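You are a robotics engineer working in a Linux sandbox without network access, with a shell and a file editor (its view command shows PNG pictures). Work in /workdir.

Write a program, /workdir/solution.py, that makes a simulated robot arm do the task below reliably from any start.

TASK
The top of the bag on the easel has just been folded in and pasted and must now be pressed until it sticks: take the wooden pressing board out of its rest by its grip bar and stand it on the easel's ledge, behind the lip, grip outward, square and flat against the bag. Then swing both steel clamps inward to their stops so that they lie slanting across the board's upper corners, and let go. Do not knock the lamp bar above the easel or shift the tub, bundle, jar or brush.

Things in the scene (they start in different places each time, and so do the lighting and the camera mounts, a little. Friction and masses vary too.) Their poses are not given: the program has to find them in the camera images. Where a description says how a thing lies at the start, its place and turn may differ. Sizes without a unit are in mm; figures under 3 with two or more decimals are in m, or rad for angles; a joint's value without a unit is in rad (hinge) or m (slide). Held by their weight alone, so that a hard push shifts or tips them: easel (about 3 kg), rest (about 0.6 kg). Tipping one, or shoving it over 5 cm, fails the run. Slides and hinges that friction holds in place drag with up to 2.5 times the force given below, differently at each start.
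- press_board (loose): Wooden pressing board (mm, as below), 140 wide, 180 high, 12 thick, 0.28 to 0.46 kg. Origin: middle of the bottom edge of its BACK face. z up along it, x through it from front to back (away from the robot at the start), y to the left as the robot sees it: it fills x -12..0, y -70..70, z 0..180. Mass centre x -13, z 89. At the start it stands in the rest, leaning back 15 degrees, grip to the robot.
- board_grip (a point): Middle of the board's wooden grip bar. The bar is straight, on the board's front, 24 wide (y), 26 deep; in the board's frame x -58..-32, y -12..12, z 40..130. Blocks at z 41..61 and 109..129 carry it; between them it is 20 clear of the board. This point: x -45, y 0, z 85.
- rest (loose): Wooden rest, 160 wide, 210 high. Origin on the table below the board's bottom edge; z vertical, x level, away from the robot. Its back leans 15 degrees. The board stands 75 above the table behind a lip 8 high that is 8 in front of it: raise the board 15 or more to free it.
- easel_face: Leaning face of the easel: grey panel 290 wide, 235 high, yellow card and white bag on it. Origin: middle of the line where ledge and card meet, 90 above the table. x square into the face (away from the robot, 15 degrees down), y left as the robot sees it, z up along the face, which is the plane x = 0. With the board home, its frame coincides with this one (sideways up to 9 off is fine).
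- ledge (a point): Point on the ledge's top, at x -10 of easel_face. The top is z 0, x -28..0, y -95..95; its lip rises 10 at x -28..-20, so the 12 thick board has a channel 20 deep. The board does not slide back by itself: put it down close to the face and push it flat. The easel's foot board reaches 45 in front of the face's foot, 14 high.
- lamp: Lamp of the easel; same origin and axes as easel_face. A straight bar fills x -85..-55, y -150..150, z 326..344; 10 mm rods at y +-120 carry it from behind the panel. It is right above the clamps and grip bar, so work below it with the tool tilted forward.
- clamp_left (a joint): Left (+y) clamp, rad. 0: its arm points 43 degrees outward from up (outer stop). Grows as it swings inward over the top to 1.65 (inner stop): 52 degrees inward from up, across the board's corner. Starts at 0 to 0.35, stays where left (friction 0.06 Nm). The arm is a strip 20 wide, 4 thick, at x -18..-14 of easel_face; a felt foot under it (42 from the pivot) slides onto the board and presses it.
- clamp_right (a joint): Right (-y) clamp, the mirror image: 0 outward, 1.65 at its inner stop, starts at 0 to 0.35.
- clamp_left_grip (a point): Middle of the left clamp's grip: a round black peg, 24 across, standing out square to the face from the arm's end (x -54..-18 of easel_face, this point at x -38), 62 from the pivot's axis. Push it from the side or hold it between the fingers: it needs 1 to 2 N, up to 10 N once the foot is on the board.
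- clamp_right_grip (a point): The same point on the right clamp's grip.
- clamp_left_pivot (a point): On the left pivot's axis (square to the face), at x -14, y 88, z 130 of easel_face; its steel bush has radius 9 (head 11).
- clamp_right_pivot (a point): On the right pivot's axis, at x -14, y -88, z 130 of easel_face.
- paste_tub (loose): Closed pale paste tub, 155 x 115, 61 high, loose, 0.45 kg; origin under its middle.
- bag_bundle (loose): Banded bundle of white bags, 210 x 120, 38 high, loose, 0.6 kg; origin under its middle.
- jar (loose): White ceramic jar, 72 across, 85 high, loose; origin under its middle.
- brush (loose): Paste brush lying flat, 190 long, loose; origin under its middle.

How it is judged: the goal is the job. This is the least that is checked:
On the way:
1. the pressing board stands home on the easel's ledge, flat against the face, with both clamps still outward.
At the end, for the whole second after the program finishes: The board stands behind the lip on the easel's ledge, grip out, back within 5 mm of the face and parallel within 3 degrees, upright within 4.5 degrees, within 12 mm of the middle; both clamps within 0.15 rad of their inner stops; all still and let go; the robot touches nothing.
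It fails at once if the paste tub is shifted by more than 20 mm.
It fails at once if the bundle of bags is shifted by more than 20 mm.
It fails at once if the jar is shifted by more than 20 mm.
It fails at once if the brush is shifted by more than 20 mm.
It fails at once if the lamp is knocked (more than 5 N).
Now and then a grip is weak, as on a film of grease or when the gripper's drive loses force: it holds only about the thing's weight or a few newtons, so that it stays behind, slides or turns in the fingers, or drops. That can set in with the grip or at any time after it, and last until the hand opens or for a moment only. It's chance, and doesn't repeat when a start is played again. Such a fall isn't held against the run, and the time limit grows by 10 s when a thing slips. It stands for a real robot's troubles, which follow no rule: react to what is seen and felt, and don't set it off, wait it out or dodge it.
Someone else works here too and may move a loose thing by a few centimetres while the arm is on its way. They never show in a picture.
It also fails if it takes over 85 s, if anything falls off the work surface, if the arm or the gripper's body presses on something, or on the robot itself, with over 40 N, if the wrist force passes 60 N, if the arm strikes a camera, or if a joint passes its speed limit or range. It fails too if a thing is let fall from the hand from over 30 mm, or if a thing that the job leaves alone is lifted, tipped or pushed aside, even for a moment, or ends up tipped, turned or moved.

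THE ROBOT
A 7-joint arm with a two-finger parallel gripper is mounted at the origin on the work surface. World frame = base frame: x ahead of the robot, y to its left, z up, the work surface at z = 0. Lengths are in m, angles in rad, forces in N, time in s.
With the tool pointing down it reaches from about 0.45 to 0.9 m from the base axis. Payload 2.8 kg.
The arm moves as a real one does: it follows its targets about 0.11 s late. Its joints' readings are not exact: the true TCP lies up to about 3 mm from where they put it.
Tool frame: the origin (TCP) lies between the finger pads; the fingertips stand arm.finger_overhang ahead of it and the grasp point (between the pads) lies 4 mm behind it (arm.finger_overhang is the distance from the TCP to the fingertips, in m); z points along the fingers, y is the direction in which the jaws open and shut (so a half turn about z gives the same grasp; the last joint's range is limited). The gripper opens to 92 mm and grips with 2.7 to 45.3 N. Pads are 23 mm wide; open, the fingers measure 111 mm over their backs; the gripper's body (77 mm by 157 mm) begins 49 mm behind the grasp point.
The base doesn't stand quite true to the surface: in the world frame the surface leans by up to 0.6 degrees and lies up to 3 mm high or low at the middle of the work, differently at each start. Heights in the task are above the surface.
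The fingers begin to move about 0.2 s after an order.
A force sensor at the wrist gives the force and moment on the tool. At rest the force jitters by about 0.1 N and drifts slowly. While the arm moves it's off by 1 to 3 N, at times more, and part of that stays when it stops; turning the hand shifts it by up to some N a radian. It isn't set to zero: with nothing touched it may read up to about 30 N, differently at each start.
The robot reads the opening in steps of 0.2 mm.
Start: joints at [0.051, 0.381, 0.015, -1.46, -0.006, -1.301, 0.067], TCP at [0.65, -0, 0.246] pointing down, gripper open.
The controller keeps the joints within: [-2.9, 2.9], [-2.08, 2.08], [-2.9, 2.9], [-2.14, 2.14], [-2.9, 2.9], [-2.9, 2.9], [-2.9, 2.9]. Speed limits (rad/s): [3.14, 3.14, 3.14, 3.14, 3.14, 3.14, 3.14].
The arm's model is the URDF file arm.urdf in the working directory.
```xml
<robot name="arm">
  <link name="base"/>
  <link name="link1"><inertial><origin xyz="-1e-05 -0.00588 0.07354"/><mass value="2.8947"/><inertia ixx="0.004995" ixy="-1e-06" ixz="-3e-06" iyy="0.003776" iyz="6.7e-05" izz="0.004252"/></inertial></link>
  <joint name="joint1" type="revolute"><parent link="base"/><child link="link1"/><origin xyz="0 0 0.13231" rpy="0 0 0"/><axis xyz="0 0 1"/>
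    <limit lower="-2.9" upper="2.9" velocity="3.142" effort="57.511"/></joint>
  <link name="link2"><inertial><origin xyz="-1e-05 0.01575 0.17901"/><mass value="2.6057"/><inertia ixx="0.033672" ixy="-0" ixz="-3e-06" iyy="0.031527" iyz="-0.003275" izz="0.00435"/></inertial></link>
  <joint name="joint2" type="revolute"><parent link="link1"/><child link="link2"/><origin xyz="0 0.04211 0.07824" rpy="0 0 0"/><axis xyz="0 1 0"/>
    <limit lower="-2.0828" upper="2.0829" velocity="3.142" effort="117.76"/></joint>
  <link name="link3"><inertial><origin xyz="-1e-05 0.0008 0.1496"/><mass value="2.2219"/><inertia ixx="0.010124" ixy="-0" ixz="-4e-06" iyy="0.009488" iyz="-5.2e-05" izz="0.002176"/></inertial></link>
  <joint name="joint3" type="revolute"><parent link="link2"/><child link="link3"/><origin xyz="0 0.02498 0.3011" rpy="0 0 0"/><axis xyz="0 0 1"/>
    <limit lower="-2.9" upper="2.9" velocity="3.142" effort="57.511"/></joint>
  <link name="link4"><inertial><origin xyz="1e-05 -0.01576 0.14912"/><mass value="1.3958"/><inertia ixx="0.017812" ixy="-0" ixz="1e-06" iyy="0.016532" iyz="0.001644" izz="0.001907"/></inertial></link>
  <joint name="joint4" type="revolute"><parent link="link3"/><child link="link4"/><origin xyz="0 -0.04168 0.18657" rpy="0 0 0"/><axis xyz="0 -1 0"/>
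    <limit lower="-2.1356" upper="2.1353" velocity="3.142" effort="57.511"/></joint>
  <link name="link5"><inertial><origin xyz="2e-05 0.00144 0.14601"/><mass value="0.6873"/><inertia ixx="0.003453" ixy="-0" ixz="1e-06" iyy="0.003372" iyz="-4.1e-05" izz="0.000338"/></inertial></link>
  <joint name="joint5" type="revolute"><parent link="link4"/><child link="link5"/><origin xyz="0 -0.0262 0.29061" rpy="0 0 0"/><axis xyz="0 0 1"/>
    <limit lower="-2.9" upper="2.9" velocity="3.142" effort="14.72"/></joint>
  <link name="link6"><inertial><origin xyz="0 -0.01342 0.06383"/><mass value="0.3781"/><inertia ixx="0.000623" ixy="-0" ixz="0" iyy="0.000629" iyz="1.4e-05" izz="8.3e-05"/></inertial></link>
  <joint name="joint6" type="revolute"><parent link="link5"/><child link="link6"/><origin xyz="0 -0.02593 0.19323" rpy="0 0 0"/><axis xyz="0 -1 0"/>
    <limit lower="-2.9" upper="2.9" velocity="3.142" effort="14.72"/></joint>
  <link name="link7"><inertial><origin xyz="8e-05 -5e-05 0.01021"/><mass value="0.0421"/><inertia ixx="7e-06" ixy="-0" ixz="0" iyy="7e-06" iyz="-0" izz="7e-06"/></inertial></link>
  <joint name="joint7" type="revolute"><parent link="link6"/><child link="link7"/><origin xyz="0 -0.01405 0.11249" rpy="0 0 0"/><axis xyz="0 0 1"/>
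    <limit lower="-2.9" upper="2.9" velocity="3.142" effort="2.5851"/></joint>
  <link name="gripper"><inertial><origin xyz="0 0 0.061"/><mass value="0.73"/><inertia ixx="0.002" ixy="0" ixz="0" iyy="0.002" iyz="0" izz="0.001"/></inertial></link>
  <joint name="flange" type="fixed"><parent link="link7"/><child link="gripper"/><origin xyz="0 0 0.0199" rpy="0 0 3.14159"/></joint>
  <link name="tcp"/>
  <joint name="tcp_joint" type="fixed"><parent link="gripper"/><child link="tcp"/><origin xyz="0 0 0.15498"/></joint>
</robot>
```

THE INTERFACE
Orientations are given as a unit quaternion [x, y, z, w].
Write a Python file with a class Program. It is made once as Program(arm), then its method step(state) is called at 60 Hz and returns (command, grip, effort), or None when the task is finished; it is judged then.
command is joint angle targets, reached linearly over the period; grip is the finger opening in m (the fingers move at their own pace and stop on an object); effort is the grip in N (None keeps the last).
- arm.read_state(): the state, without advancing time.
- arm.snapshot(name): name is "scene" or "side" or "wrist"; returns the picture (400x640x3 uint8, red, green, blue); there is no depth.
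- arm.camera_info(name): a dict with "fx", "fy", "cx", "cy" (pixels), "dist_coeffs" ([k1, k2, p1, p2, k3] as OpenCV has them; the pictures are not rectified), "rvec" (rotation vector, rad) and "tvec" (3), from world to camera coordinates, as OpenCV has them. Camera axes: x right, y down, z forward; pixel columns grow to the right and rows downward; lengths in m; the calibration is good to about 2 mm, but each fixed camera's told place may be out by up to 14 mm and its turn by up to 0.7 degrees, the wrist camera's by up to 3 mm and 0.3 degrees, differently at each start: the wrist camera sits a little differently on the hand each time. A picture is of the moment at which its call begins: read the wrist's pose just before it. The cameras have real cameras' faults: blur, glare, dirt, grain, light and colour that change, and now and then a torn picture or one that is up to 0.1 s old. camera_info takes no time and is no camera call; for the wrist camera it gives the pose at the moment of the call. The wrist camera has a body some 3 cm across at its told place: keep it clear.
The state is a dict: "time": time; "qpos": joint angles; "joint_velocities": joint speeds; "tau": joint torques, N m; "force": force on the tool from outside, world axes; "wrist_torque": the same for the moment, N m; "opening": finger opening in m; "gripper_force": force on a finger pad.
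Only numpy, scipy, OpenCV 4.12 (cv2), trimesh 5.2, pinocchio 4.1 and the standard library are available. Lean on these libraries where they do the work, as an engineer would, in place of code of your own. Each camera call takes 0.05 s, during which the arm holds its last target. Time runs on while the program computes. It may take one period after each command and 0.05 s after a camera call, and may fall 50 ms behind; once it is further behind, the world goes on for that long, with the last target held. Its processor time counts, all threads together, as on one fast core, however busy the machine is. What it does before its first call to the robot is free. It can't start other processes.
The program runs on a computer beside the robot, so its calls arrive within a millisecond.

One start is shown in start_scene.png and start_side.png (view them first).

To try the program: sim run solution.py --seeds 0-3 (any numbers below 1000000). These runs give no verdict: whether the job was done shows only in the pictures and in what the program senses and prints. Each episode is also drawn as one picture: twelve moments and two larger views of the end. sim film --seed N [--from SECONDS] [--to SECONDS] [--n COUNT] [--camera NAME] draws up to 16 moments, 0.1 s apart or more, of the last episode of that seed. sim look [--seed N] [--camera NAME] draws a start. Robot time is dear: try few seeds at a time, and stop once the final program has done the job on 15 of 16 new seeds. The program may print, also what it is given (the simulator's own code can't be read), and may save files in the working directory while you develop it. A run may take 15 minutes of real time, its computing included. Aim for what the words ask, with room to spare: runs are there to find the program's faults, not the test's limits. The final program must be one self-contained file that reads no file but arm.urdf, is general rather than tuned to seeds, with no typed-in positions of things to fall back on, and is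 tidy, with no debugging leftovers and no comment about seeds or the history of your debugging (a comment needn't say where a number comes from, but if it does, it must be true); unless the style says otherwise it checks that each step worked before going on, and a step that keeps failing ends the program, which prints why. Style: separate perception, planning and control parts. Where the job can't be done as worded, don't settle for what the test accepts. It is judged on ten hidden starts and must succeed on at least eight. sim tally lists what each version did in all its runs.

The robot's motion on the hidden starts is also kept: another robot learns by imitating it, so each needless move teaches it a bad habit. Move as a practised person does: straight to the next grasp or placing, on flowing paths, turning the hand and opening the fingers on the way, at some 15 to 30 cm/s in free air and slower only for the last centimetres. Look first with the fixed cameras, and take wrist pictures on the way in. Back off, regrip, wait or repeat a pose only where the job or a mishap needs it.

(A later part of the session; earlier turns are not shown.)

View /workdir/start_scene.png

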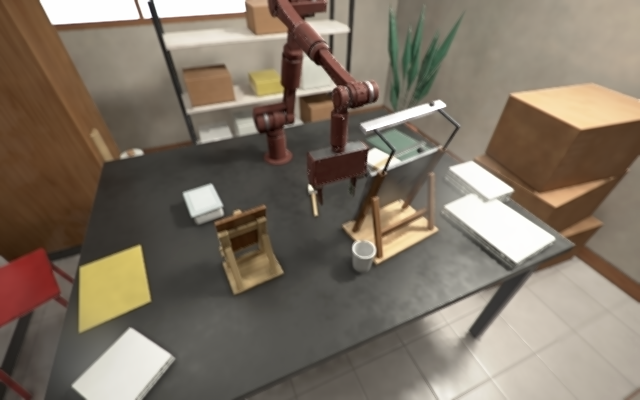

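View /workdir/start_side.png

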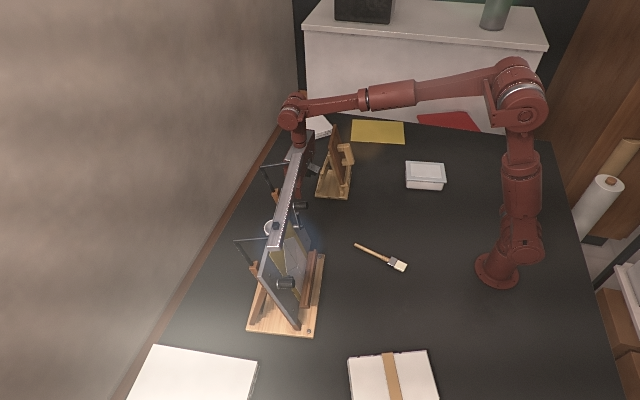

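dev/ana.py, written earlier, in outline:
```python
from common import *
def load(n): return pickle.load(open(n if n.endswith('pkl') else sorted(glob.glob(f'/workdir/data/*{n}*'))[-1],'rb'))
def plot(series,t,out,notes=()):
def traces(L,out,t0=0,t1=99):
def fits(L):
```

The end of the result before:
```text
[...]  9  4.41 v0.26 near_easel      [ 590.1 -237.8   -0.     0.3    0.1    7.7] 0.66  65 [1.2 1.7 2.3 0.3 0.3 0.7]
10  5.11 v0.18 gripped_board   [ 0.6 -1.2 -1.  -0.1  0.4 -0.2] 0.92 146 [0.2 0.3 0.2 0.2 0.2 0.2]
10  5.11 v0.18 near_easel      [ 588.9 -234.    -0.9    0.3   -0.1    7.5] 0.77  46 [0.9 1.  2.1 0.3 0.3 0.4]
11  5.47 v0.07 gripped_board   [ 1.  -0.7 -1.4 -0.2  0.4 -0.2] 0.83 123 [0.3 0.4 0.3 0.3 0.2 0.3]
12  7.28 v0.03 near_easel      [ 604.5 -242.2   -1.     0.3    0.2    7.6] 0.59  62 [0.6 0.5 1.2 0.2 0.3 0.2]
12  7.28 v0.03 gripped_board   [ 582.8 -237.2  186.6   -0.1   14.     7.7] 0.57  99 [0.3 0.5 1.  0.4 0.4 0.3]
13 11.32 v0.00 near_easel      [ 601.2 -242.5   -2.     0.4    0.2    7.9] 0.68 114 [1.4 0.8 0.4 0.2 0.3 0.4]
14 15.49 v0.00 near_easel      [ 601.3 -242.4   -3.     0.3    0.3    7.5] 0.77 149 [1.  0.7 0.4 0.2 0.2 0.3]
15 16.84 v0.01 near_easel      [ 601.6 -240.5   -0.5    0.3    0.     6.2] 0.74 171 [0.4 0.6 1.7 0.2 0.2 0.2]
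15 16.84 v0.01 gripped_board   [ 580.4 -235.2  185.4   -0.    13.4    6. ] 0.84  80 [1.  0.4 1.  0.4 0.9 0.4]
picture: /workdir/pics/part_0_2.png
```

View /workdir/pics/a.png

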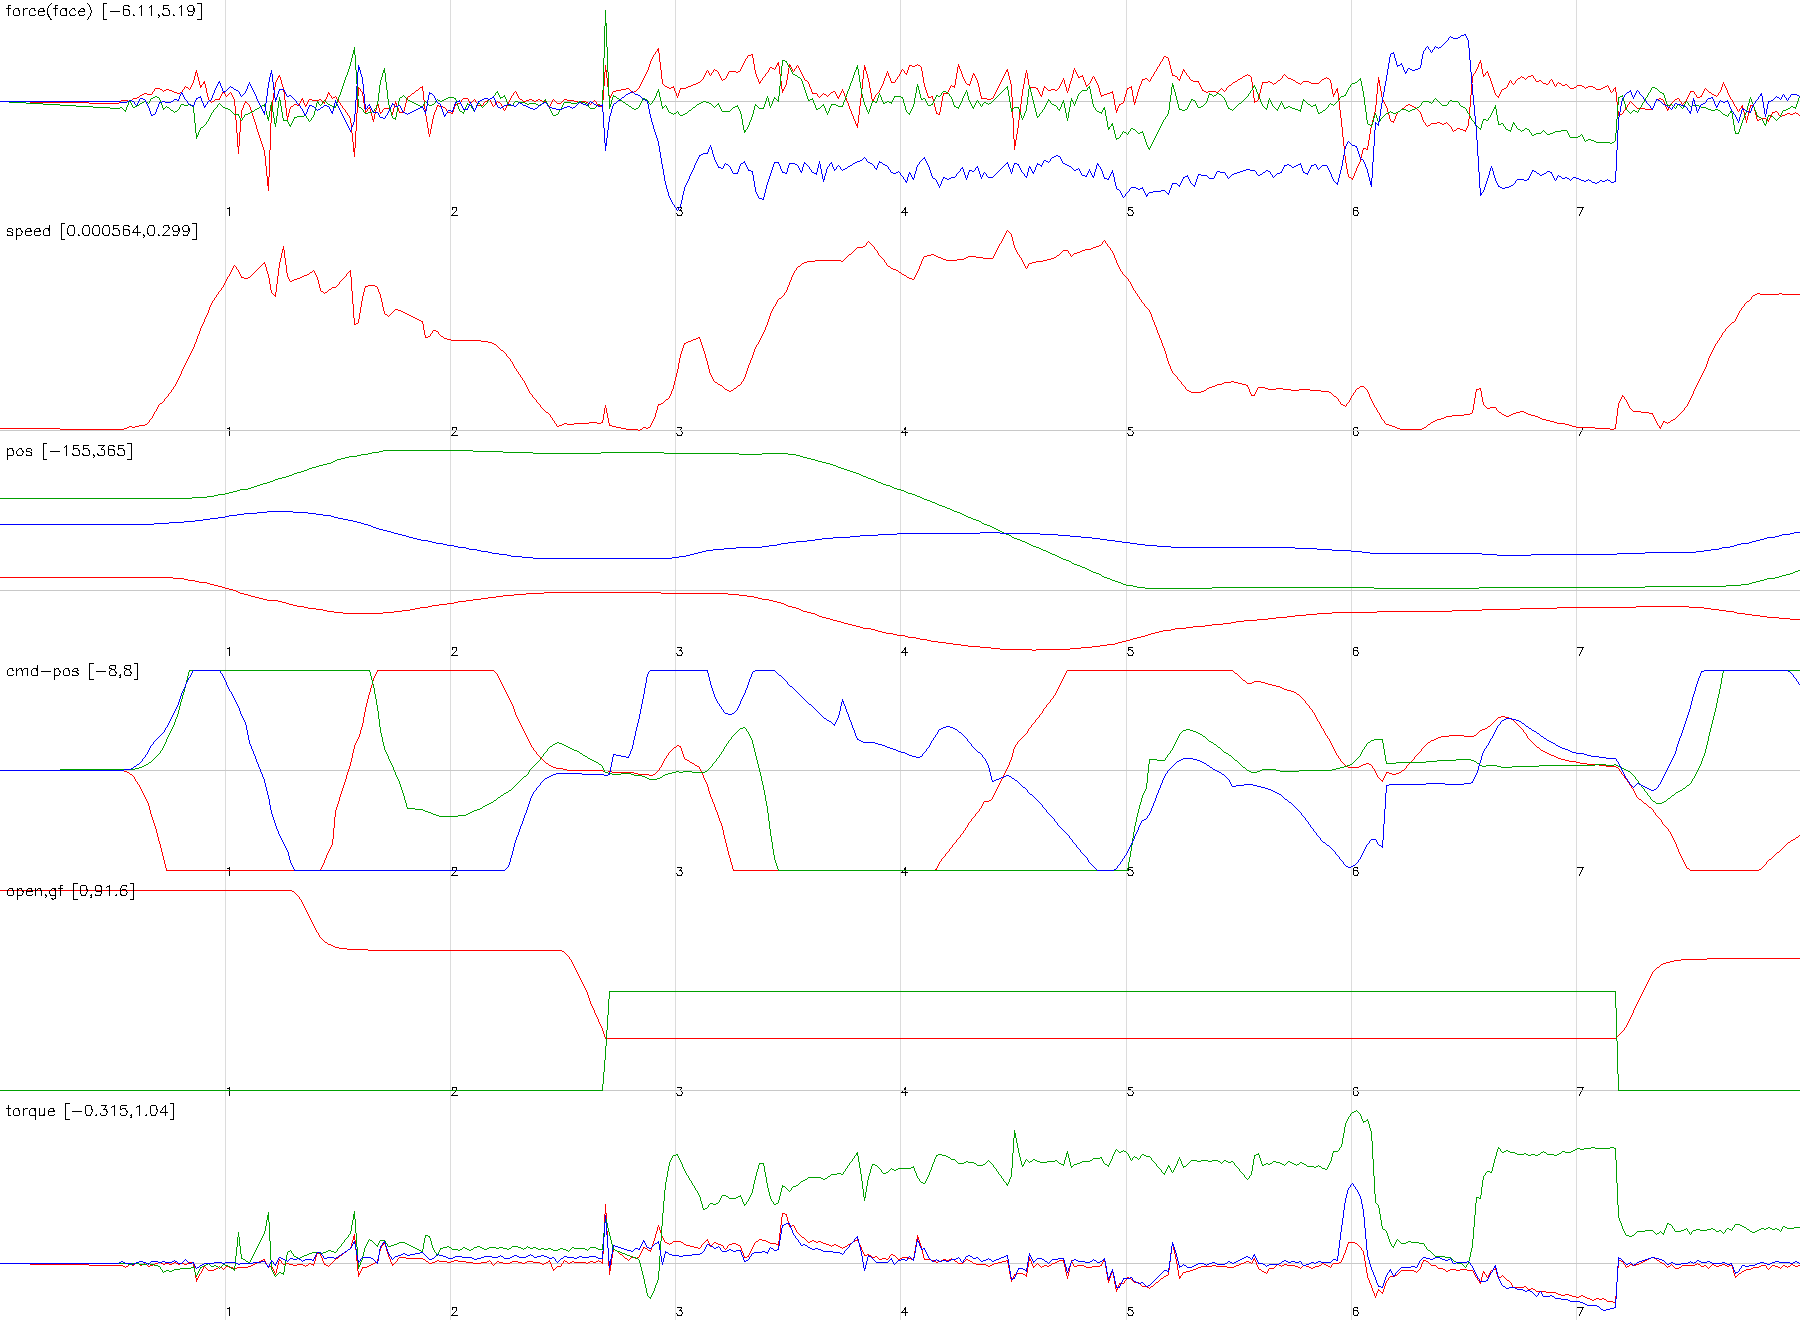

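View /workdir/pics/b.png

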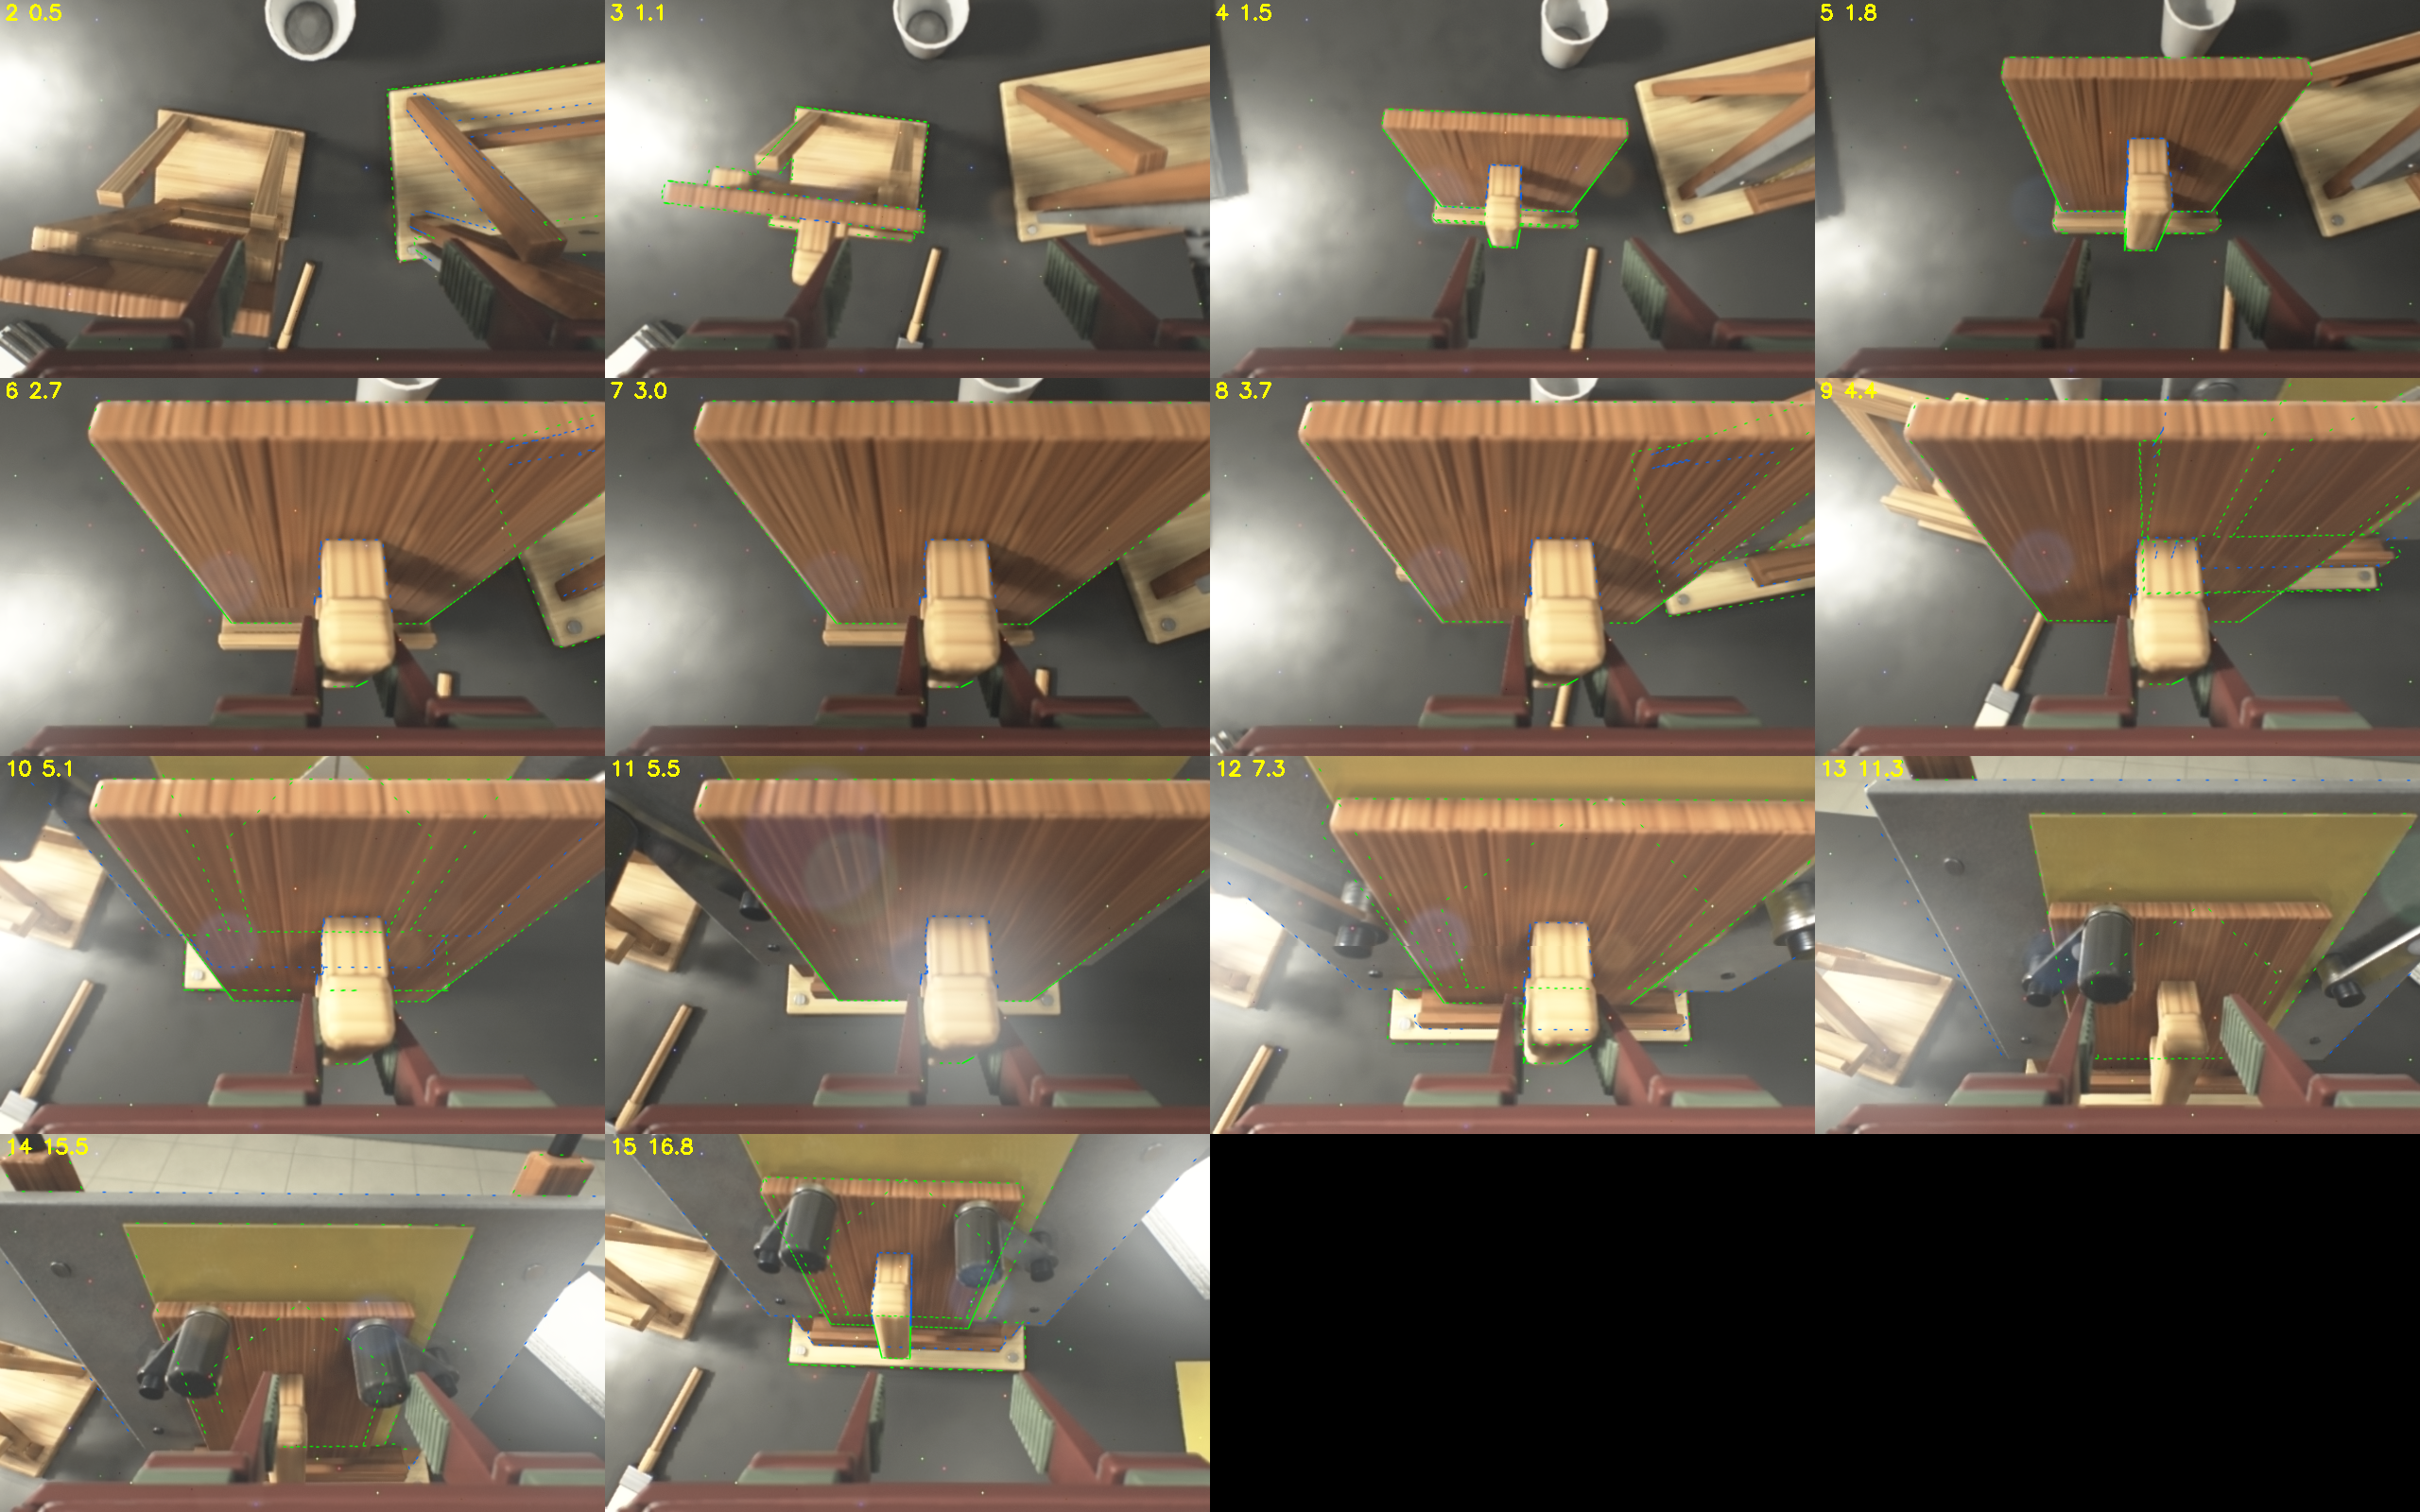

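View /workdir/pics/part_0_2.png

```bash
cd /workdir; python3 dev/ana.py 2425.08 0 8 >/dev/null; cp pics/b.png pics/c.png; python3 dev/ana.py 2423.48 | grep -v near_rest;  python3 dev/ana.py 2443.57 | grep -v near_rest; python3 - <<'E'
import sys;sys.path.insert(0,'dev')
from ana import *
traces(load('2423.48'),'pics/a.png',5,13)
L=load('2437.31')
for s,c in L['ticks']:
    if 2.6<s['time']<3.3:print('%.2f %.1f %.4f'%(s['time'],s['gripper_force'],s['opening']),s['force']-L['ticks'][0][0]['force'])
E
```

View /workdir/pics/c.png

View /workdir/pics/a.png

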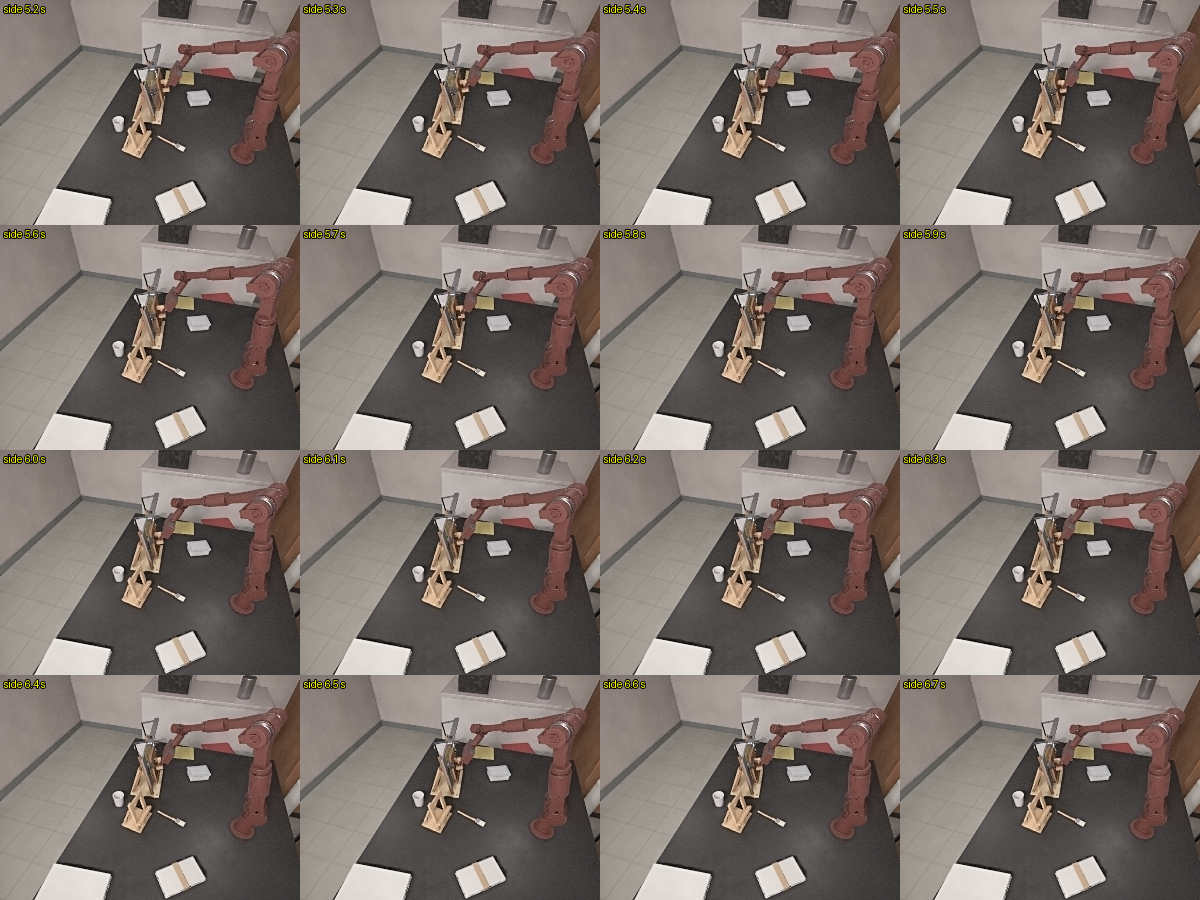

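```text
 2  0.43 v0.00 near_easel      [ 598.5 -237.1    3.1   -0.    -0.3    5.7] 0.61 179 [0.3 0.8 1.7 0.3 0.2 0.2]
 3  1.25 v0.23 standing_board  [572.  243.4   1.2  -0.1  -0.2  13.4] 0.49  84 [1.5 1.9 1.9 0.4 0.4 0.6]
 3  1.25 v0.23 standing_board  [571.8 244.4   0.1  -0.   -0.2  13.3] 0.45  81 [1.6 2.  2.  0.4 0.4 0.7]
 4  1.62 v0.24 standing_board  [579.9 232.3  -2.9  -0.    0.3  12.1] 0.81 116 [1.3 1.1 1.  0.3 0.3 0.3]
 5  2.00 v0.10 standing_board  [581.3 232.1  -2.5  -0.    0.1  12.3] 0.92 151 [0.8 0.7 0.4 0.2 0.2 0.2]
 6  2.33 v0.08 standing_board  [581.1 232.2  -2.2  -0.    0.1  12.2] 0.90 155 [0.7 0.7 0.3 0.2 0.2 0.2]
 7  3.20 v0.01 gripped_board   [-0.4 -0.7  0.4  0.1 -0.  -0. ] 0.85 155 [0.2 0.4 0.2 0.2 0.2 0.2]
 7  3.20 v0.01 near_easel      [ 598.5 -237.1    3.1   -0.    -0.3    5.7] 0.00   0 [14.  14.   3.   0.3  0.3  3. ]
 8  3.50 v0.12 gripped_board   [-0.4 -0.8  0.3  0.   0.  -0. ] 0.87 155 [0.2 0.3 0.2 0.2 0.2 0.2]
 9  4.27 v0.26 gripped_board   [-0.4 -0.9  0.5  0.2 -0.   0.1] 0.88 144 [0.2 0.3 0.2 0.2 0.2 0.2]
 9  4.27 v0.26 near_easel      [ 596.2 -240.4    3.2   -0.    -0.3    5.3] 0.86  39 [2.2 2.1 2.9 0.3 0.3 1. ]
10  5.00 v0.26 gripped_board   [-0.3 -0.7  0.5 -0.  -0.4 -0.1] 0.88 129 [0.2 0.3 0.2 0.2 0.2 0.2]
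10  5.00 v0.26 near_easel      [ 592.8 -239.4    2.3   -0.    -0.5    5.5] 0.72  77 [0.5 1.9 2.9 0.3 0.3 0.4]
11  5.78 v0.16 gripped_board   [-0.4 -0.6  1.6 -0.1 -0.  -0.1] 0.87 148 [0.2 0.4 0.2 0.2 0.2 0.2]
11  5.78 v0.16 near_easel      [ 596.6 -242.1   -0.6    0.    -0.3    4.5] 0.87  36 [1.3 0.9 1.7 0.3 0.3 0.5]
12  6.15 v0.07 gripped_board   [-0.2 -0.8  1.3 -0.1  0.1 -0.1] 0.86 122 [0.2 0.3 0.2 0.2 0.2 0.2]
13  8.18 v0.01 near_easel      [ 593.2 -238.7   -1.1   -0.    -0.4    5.1] 0.77  90 [0.5 0.4 1.  0.2 0.3 0.2]
13  8.18 v0.01 gripped_board   [ 570.5 -244.9  186.7    0.7   14.9    7.1] 0.61 134 [0.3 0.4 0.3 0.3 0.4 0.3]
14 11.83 v0.01 near_easel      [ 593.4 -240.4   -1.4   -0.    -0.4    5.2] 0.90 110 [1.1 0.6 0.3 0.2 0.2 0.3]
15 12.08 v0.05 near_easel      [ 593.5 -240.1   -1.3   -0.1   -0.5    5. ] 0.97 107 [1.1 0.6 0.3 0.2 0.2 0.2]
16 13.63 v0.02 near_easel      [ 588.6 -242.5   -1.3    0.    -0.5    4.9] 0.29 172 [0.8 1.4 2.4 0.3 0.3 0.4]
16 13.63 v0.02 near_easel      [ 597.  -276.3   -0.6   -0.1   -0.4   16.7] 0.32 179 [1.  0.6 1.6 0.3 0.3 0.3]
16 13.63 v0.02 gripped_board   [ 564.1 -242.7  185.1    0.4   12.3    5.1] 0.30  61 [1.9 0.9 2.9 1.  1.9 0.9]
 2  0.47 v0.00 near_easel      [ 577.1 -264.5    1.3    0.    -0.1   -3.3] 0.65 144 [0.6 0.9 1.9 0.3 0.2 0.3]
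 3  1.18 v0.25 standing_board  [619.6 234.9   3.3  -0.2  -0.7   5.5] 0.68  87 [1.3 1.7 1.8 0.3 0.4 0.8]
 4  1.55 v0.28 standing_board  [628.1 224.8   2.5  -0.4  -1.    5.9] 0.79 135 [1.  1.2 0.8 0.3 0.3 0.2]
 5  1.93 v0.09 standing_board  [627.8 217.3   2.5  -0.2  -0.2   5.7] 0.90 146 [0.8 0.8 0.4 0.3 0.2 0.2]
 6  2.27 v0.08 standing_board  [627.4 217.5   2.7  -0.2  -0.2   5.8] 0.93 157 [0.7 0.7 0.3 0.2 0.2 0.2]
 7  3.13 v0.00 gripped_board   [ 0.3  0.2 -0.2  0.  -0.  -0.2] 0.91 157 [0.2 0.3 0.2 0.2 0.2 0.2]
 7  3.13 v0.00 near_easel      [ 577.1 -264.5    1.3    0.    -0.1   -3.3] 0.00   0 [14.  14.   3.   0.3  0.3  3. ]
 8  3.45 v0.13 gripped_board   [ 0.4  0.1 -0.4 -0.   0.  -0.2] 0.88 158 [0.2 0.3 0.2 0.2 0.2 0.2]
 9  4.23 v0.26 gripped_board   [ 0.2  0.2 -0.3  0.   0.2 -0.1] 0.85 148 [0.2 0.3 0.2 0.2 0.2 0.2]
 9  4.23 v0.26 near_easel      [ 574.7 -265.9    1.3    0.    -0.1   -3.9] 0.80  37 [2.5 2.2 2.9 0.3 0.3 1.1]
10  4.98 v0.25 gripped_board   [ 0.1  0.2 -0.2  0.2  0.3  0. ] 0.87 135 [0.2 0.3 0.2 0.3 0.2 0.3]
10  4.98 v0.25 near_easel      [ 572.5 -263.1    0.9    0.    -0.2   -3.3] 0.59  80 [0.5 1.9 3.  0.3 0.3 0.4]
11  5.78 v0.16 gripped_board   [ 0.1  0.4 -0.9  0.2  0.2 -0.2] 0.90 148 [0.2 0.4 0.2 0.2 0.2 0.2]
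11  5.78 v0.16 near_easel      [ 570.9 -259.6    1.9   -0.    -0.4   -3.3] 0.81  48 [1.3 0.7 1.1 0.2 0.3 0.5]
12  6.15 v0.07 gripped_board   [ 0.3  0.5 -1.3  0.1  0.3 -0.3] 0.82 120 [0.4 0.4 0.4 0.3 0.3 0.3]
13  7.82 v0.01 near_easel      [ 569.7 -259.3    0.3   -0.1   -0.2   -3.4] 0.75  96 [0.6 0.4 1.  0.2 0.3 0.1]
13  7.82 v0.01 gripped_board   [ 549.2 -258.7  189.8    0.8   14.4   -2.6] 0.87 135 [0.3 0.4 0.3 0.2 0.3 0.3]
14 11.47 v0.01 near_easel      [ 569.7 -260.1    0.5   -0.    -0.3   -3.7] 0.88 115 [1.  0.6 0.3 0.2 0.2 0.2]
15 11.72 v0.04 near_easel      [ 569.1 -260.4    1.1   -0.2   -0.2   -3.9] 0.84 107 [1.3 0.7 0.3 0.2 0.3 0.2]
16 13.27 v0.02 near_easel      [ 560.5 -266.9    2.     0.    -0.5   -3.3] 0.28 170 [0.7 1.5 2.5 0.3 0.3 0.4]
16 13.27 v0.02 near_easel      [ 554.6 -299.9    0.6   -0.2   -0.3    5.4] 0.36 187 [0.8 0.6 1.5 0.2 0.2 0.3]
16 13.27 v0.02 gripped_board   [ 544.9 -266.6  190.     0.2   13.7   -3.9] 0.34  65 [1.3 0.8 1.7 0.9 1.1 0.8]
2.62 0.0 0.0640 [-0.2  0.1  0.2]
2.63 0.0 0.0640 [-0.2  0.2  0.1]
2.65 0.0 0.0640 [-0.2  0.1  0.2]
2.67 0.0 0.0640 [0.1 0.3 0. ]
2.68 0.0 0.0640 [0.  0.3 0.1]
2.70 0.0 0.0640 [-0.1  0.4  0.4]
2.72 0.0 0.0629 [-0.   0.3  0.3]
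2.73 0.0 0.0611 [-0.2  0.2  0.2]
2.75 0.0 0.0584 [-0.2  0.1  0.4]
2.77 0.0 0.0553 [-0.3  0.3  0.3]
2.78 0.0 0.0519 [-0.2 -0.1  0.4]
2.80 0.0 0.0482 [-0.2  0.2  0.1]
2.82 0.0 0.0443 [-0.2  0.1  0.4]
2.83 0.0 0.0402 [-0.1  0.1  0.4]
2.85 0.0 0.0361 [-0.2  0.2  0.2]
2.87 0.0 0.0320 [-0.2  0.1  0.4]
2.88 0.0 0.0279 [-0.3  0.1  0.2]
2.90 16.6 0.0238 [-5.2  5.   1.8]
2.92 45.0 0.0238 [-1.1  3.6  0.1]
2.93 45.0 0.0238 [0.5 0.7 0.2]
3.00 45.0 0.0238 [ 0.7  0.3 -0.2]
3.02 45.0 0.0238 [ 0.6  0.3 -0.2]
3.03 45.0 0.0238 [ 0.5  0.2 -0.3]
3.05 45.0 0.0238 [ 0.7  0.3 -0.2]
3.07 40.2 0.0238 [ 1.3  0.5 -0.3]
3.08 35.2 0.0238 [1.2 0.5 0.2]
3.10 33.0 0.0238 [ 1.   0.5 -0.1]
3.12 32.0 0.0238 [ 1.1  0.3 -1.3]
3.13 31.5 0.0238 [ 0.8  0.4 -2.3]
3.15 31.3 0.0238 [ 0.1  0.6 -2.8]
3.17 31.1 0.0238 [-0.2  0.3 -3.1]
3.18 31.1 0.0238 [ 0.1  0.6 -2.3]
3.20 31.1 0.0238 [ 0.5  0.7 -1.9]
3.22 31.0 0.0238 [-0.7  0.4 -1.3]
3.23 31.0 0.0238 [-1.1  0.3 -1.7]
3.25 31.0 0.0238 [-1.2  0.1 -2.6]
3.27 31.0 0.0238 [-0.5 -0.3 -2.5]
3.28 31.0 0.0238 [ 0.  -0.3 -2.5]
```

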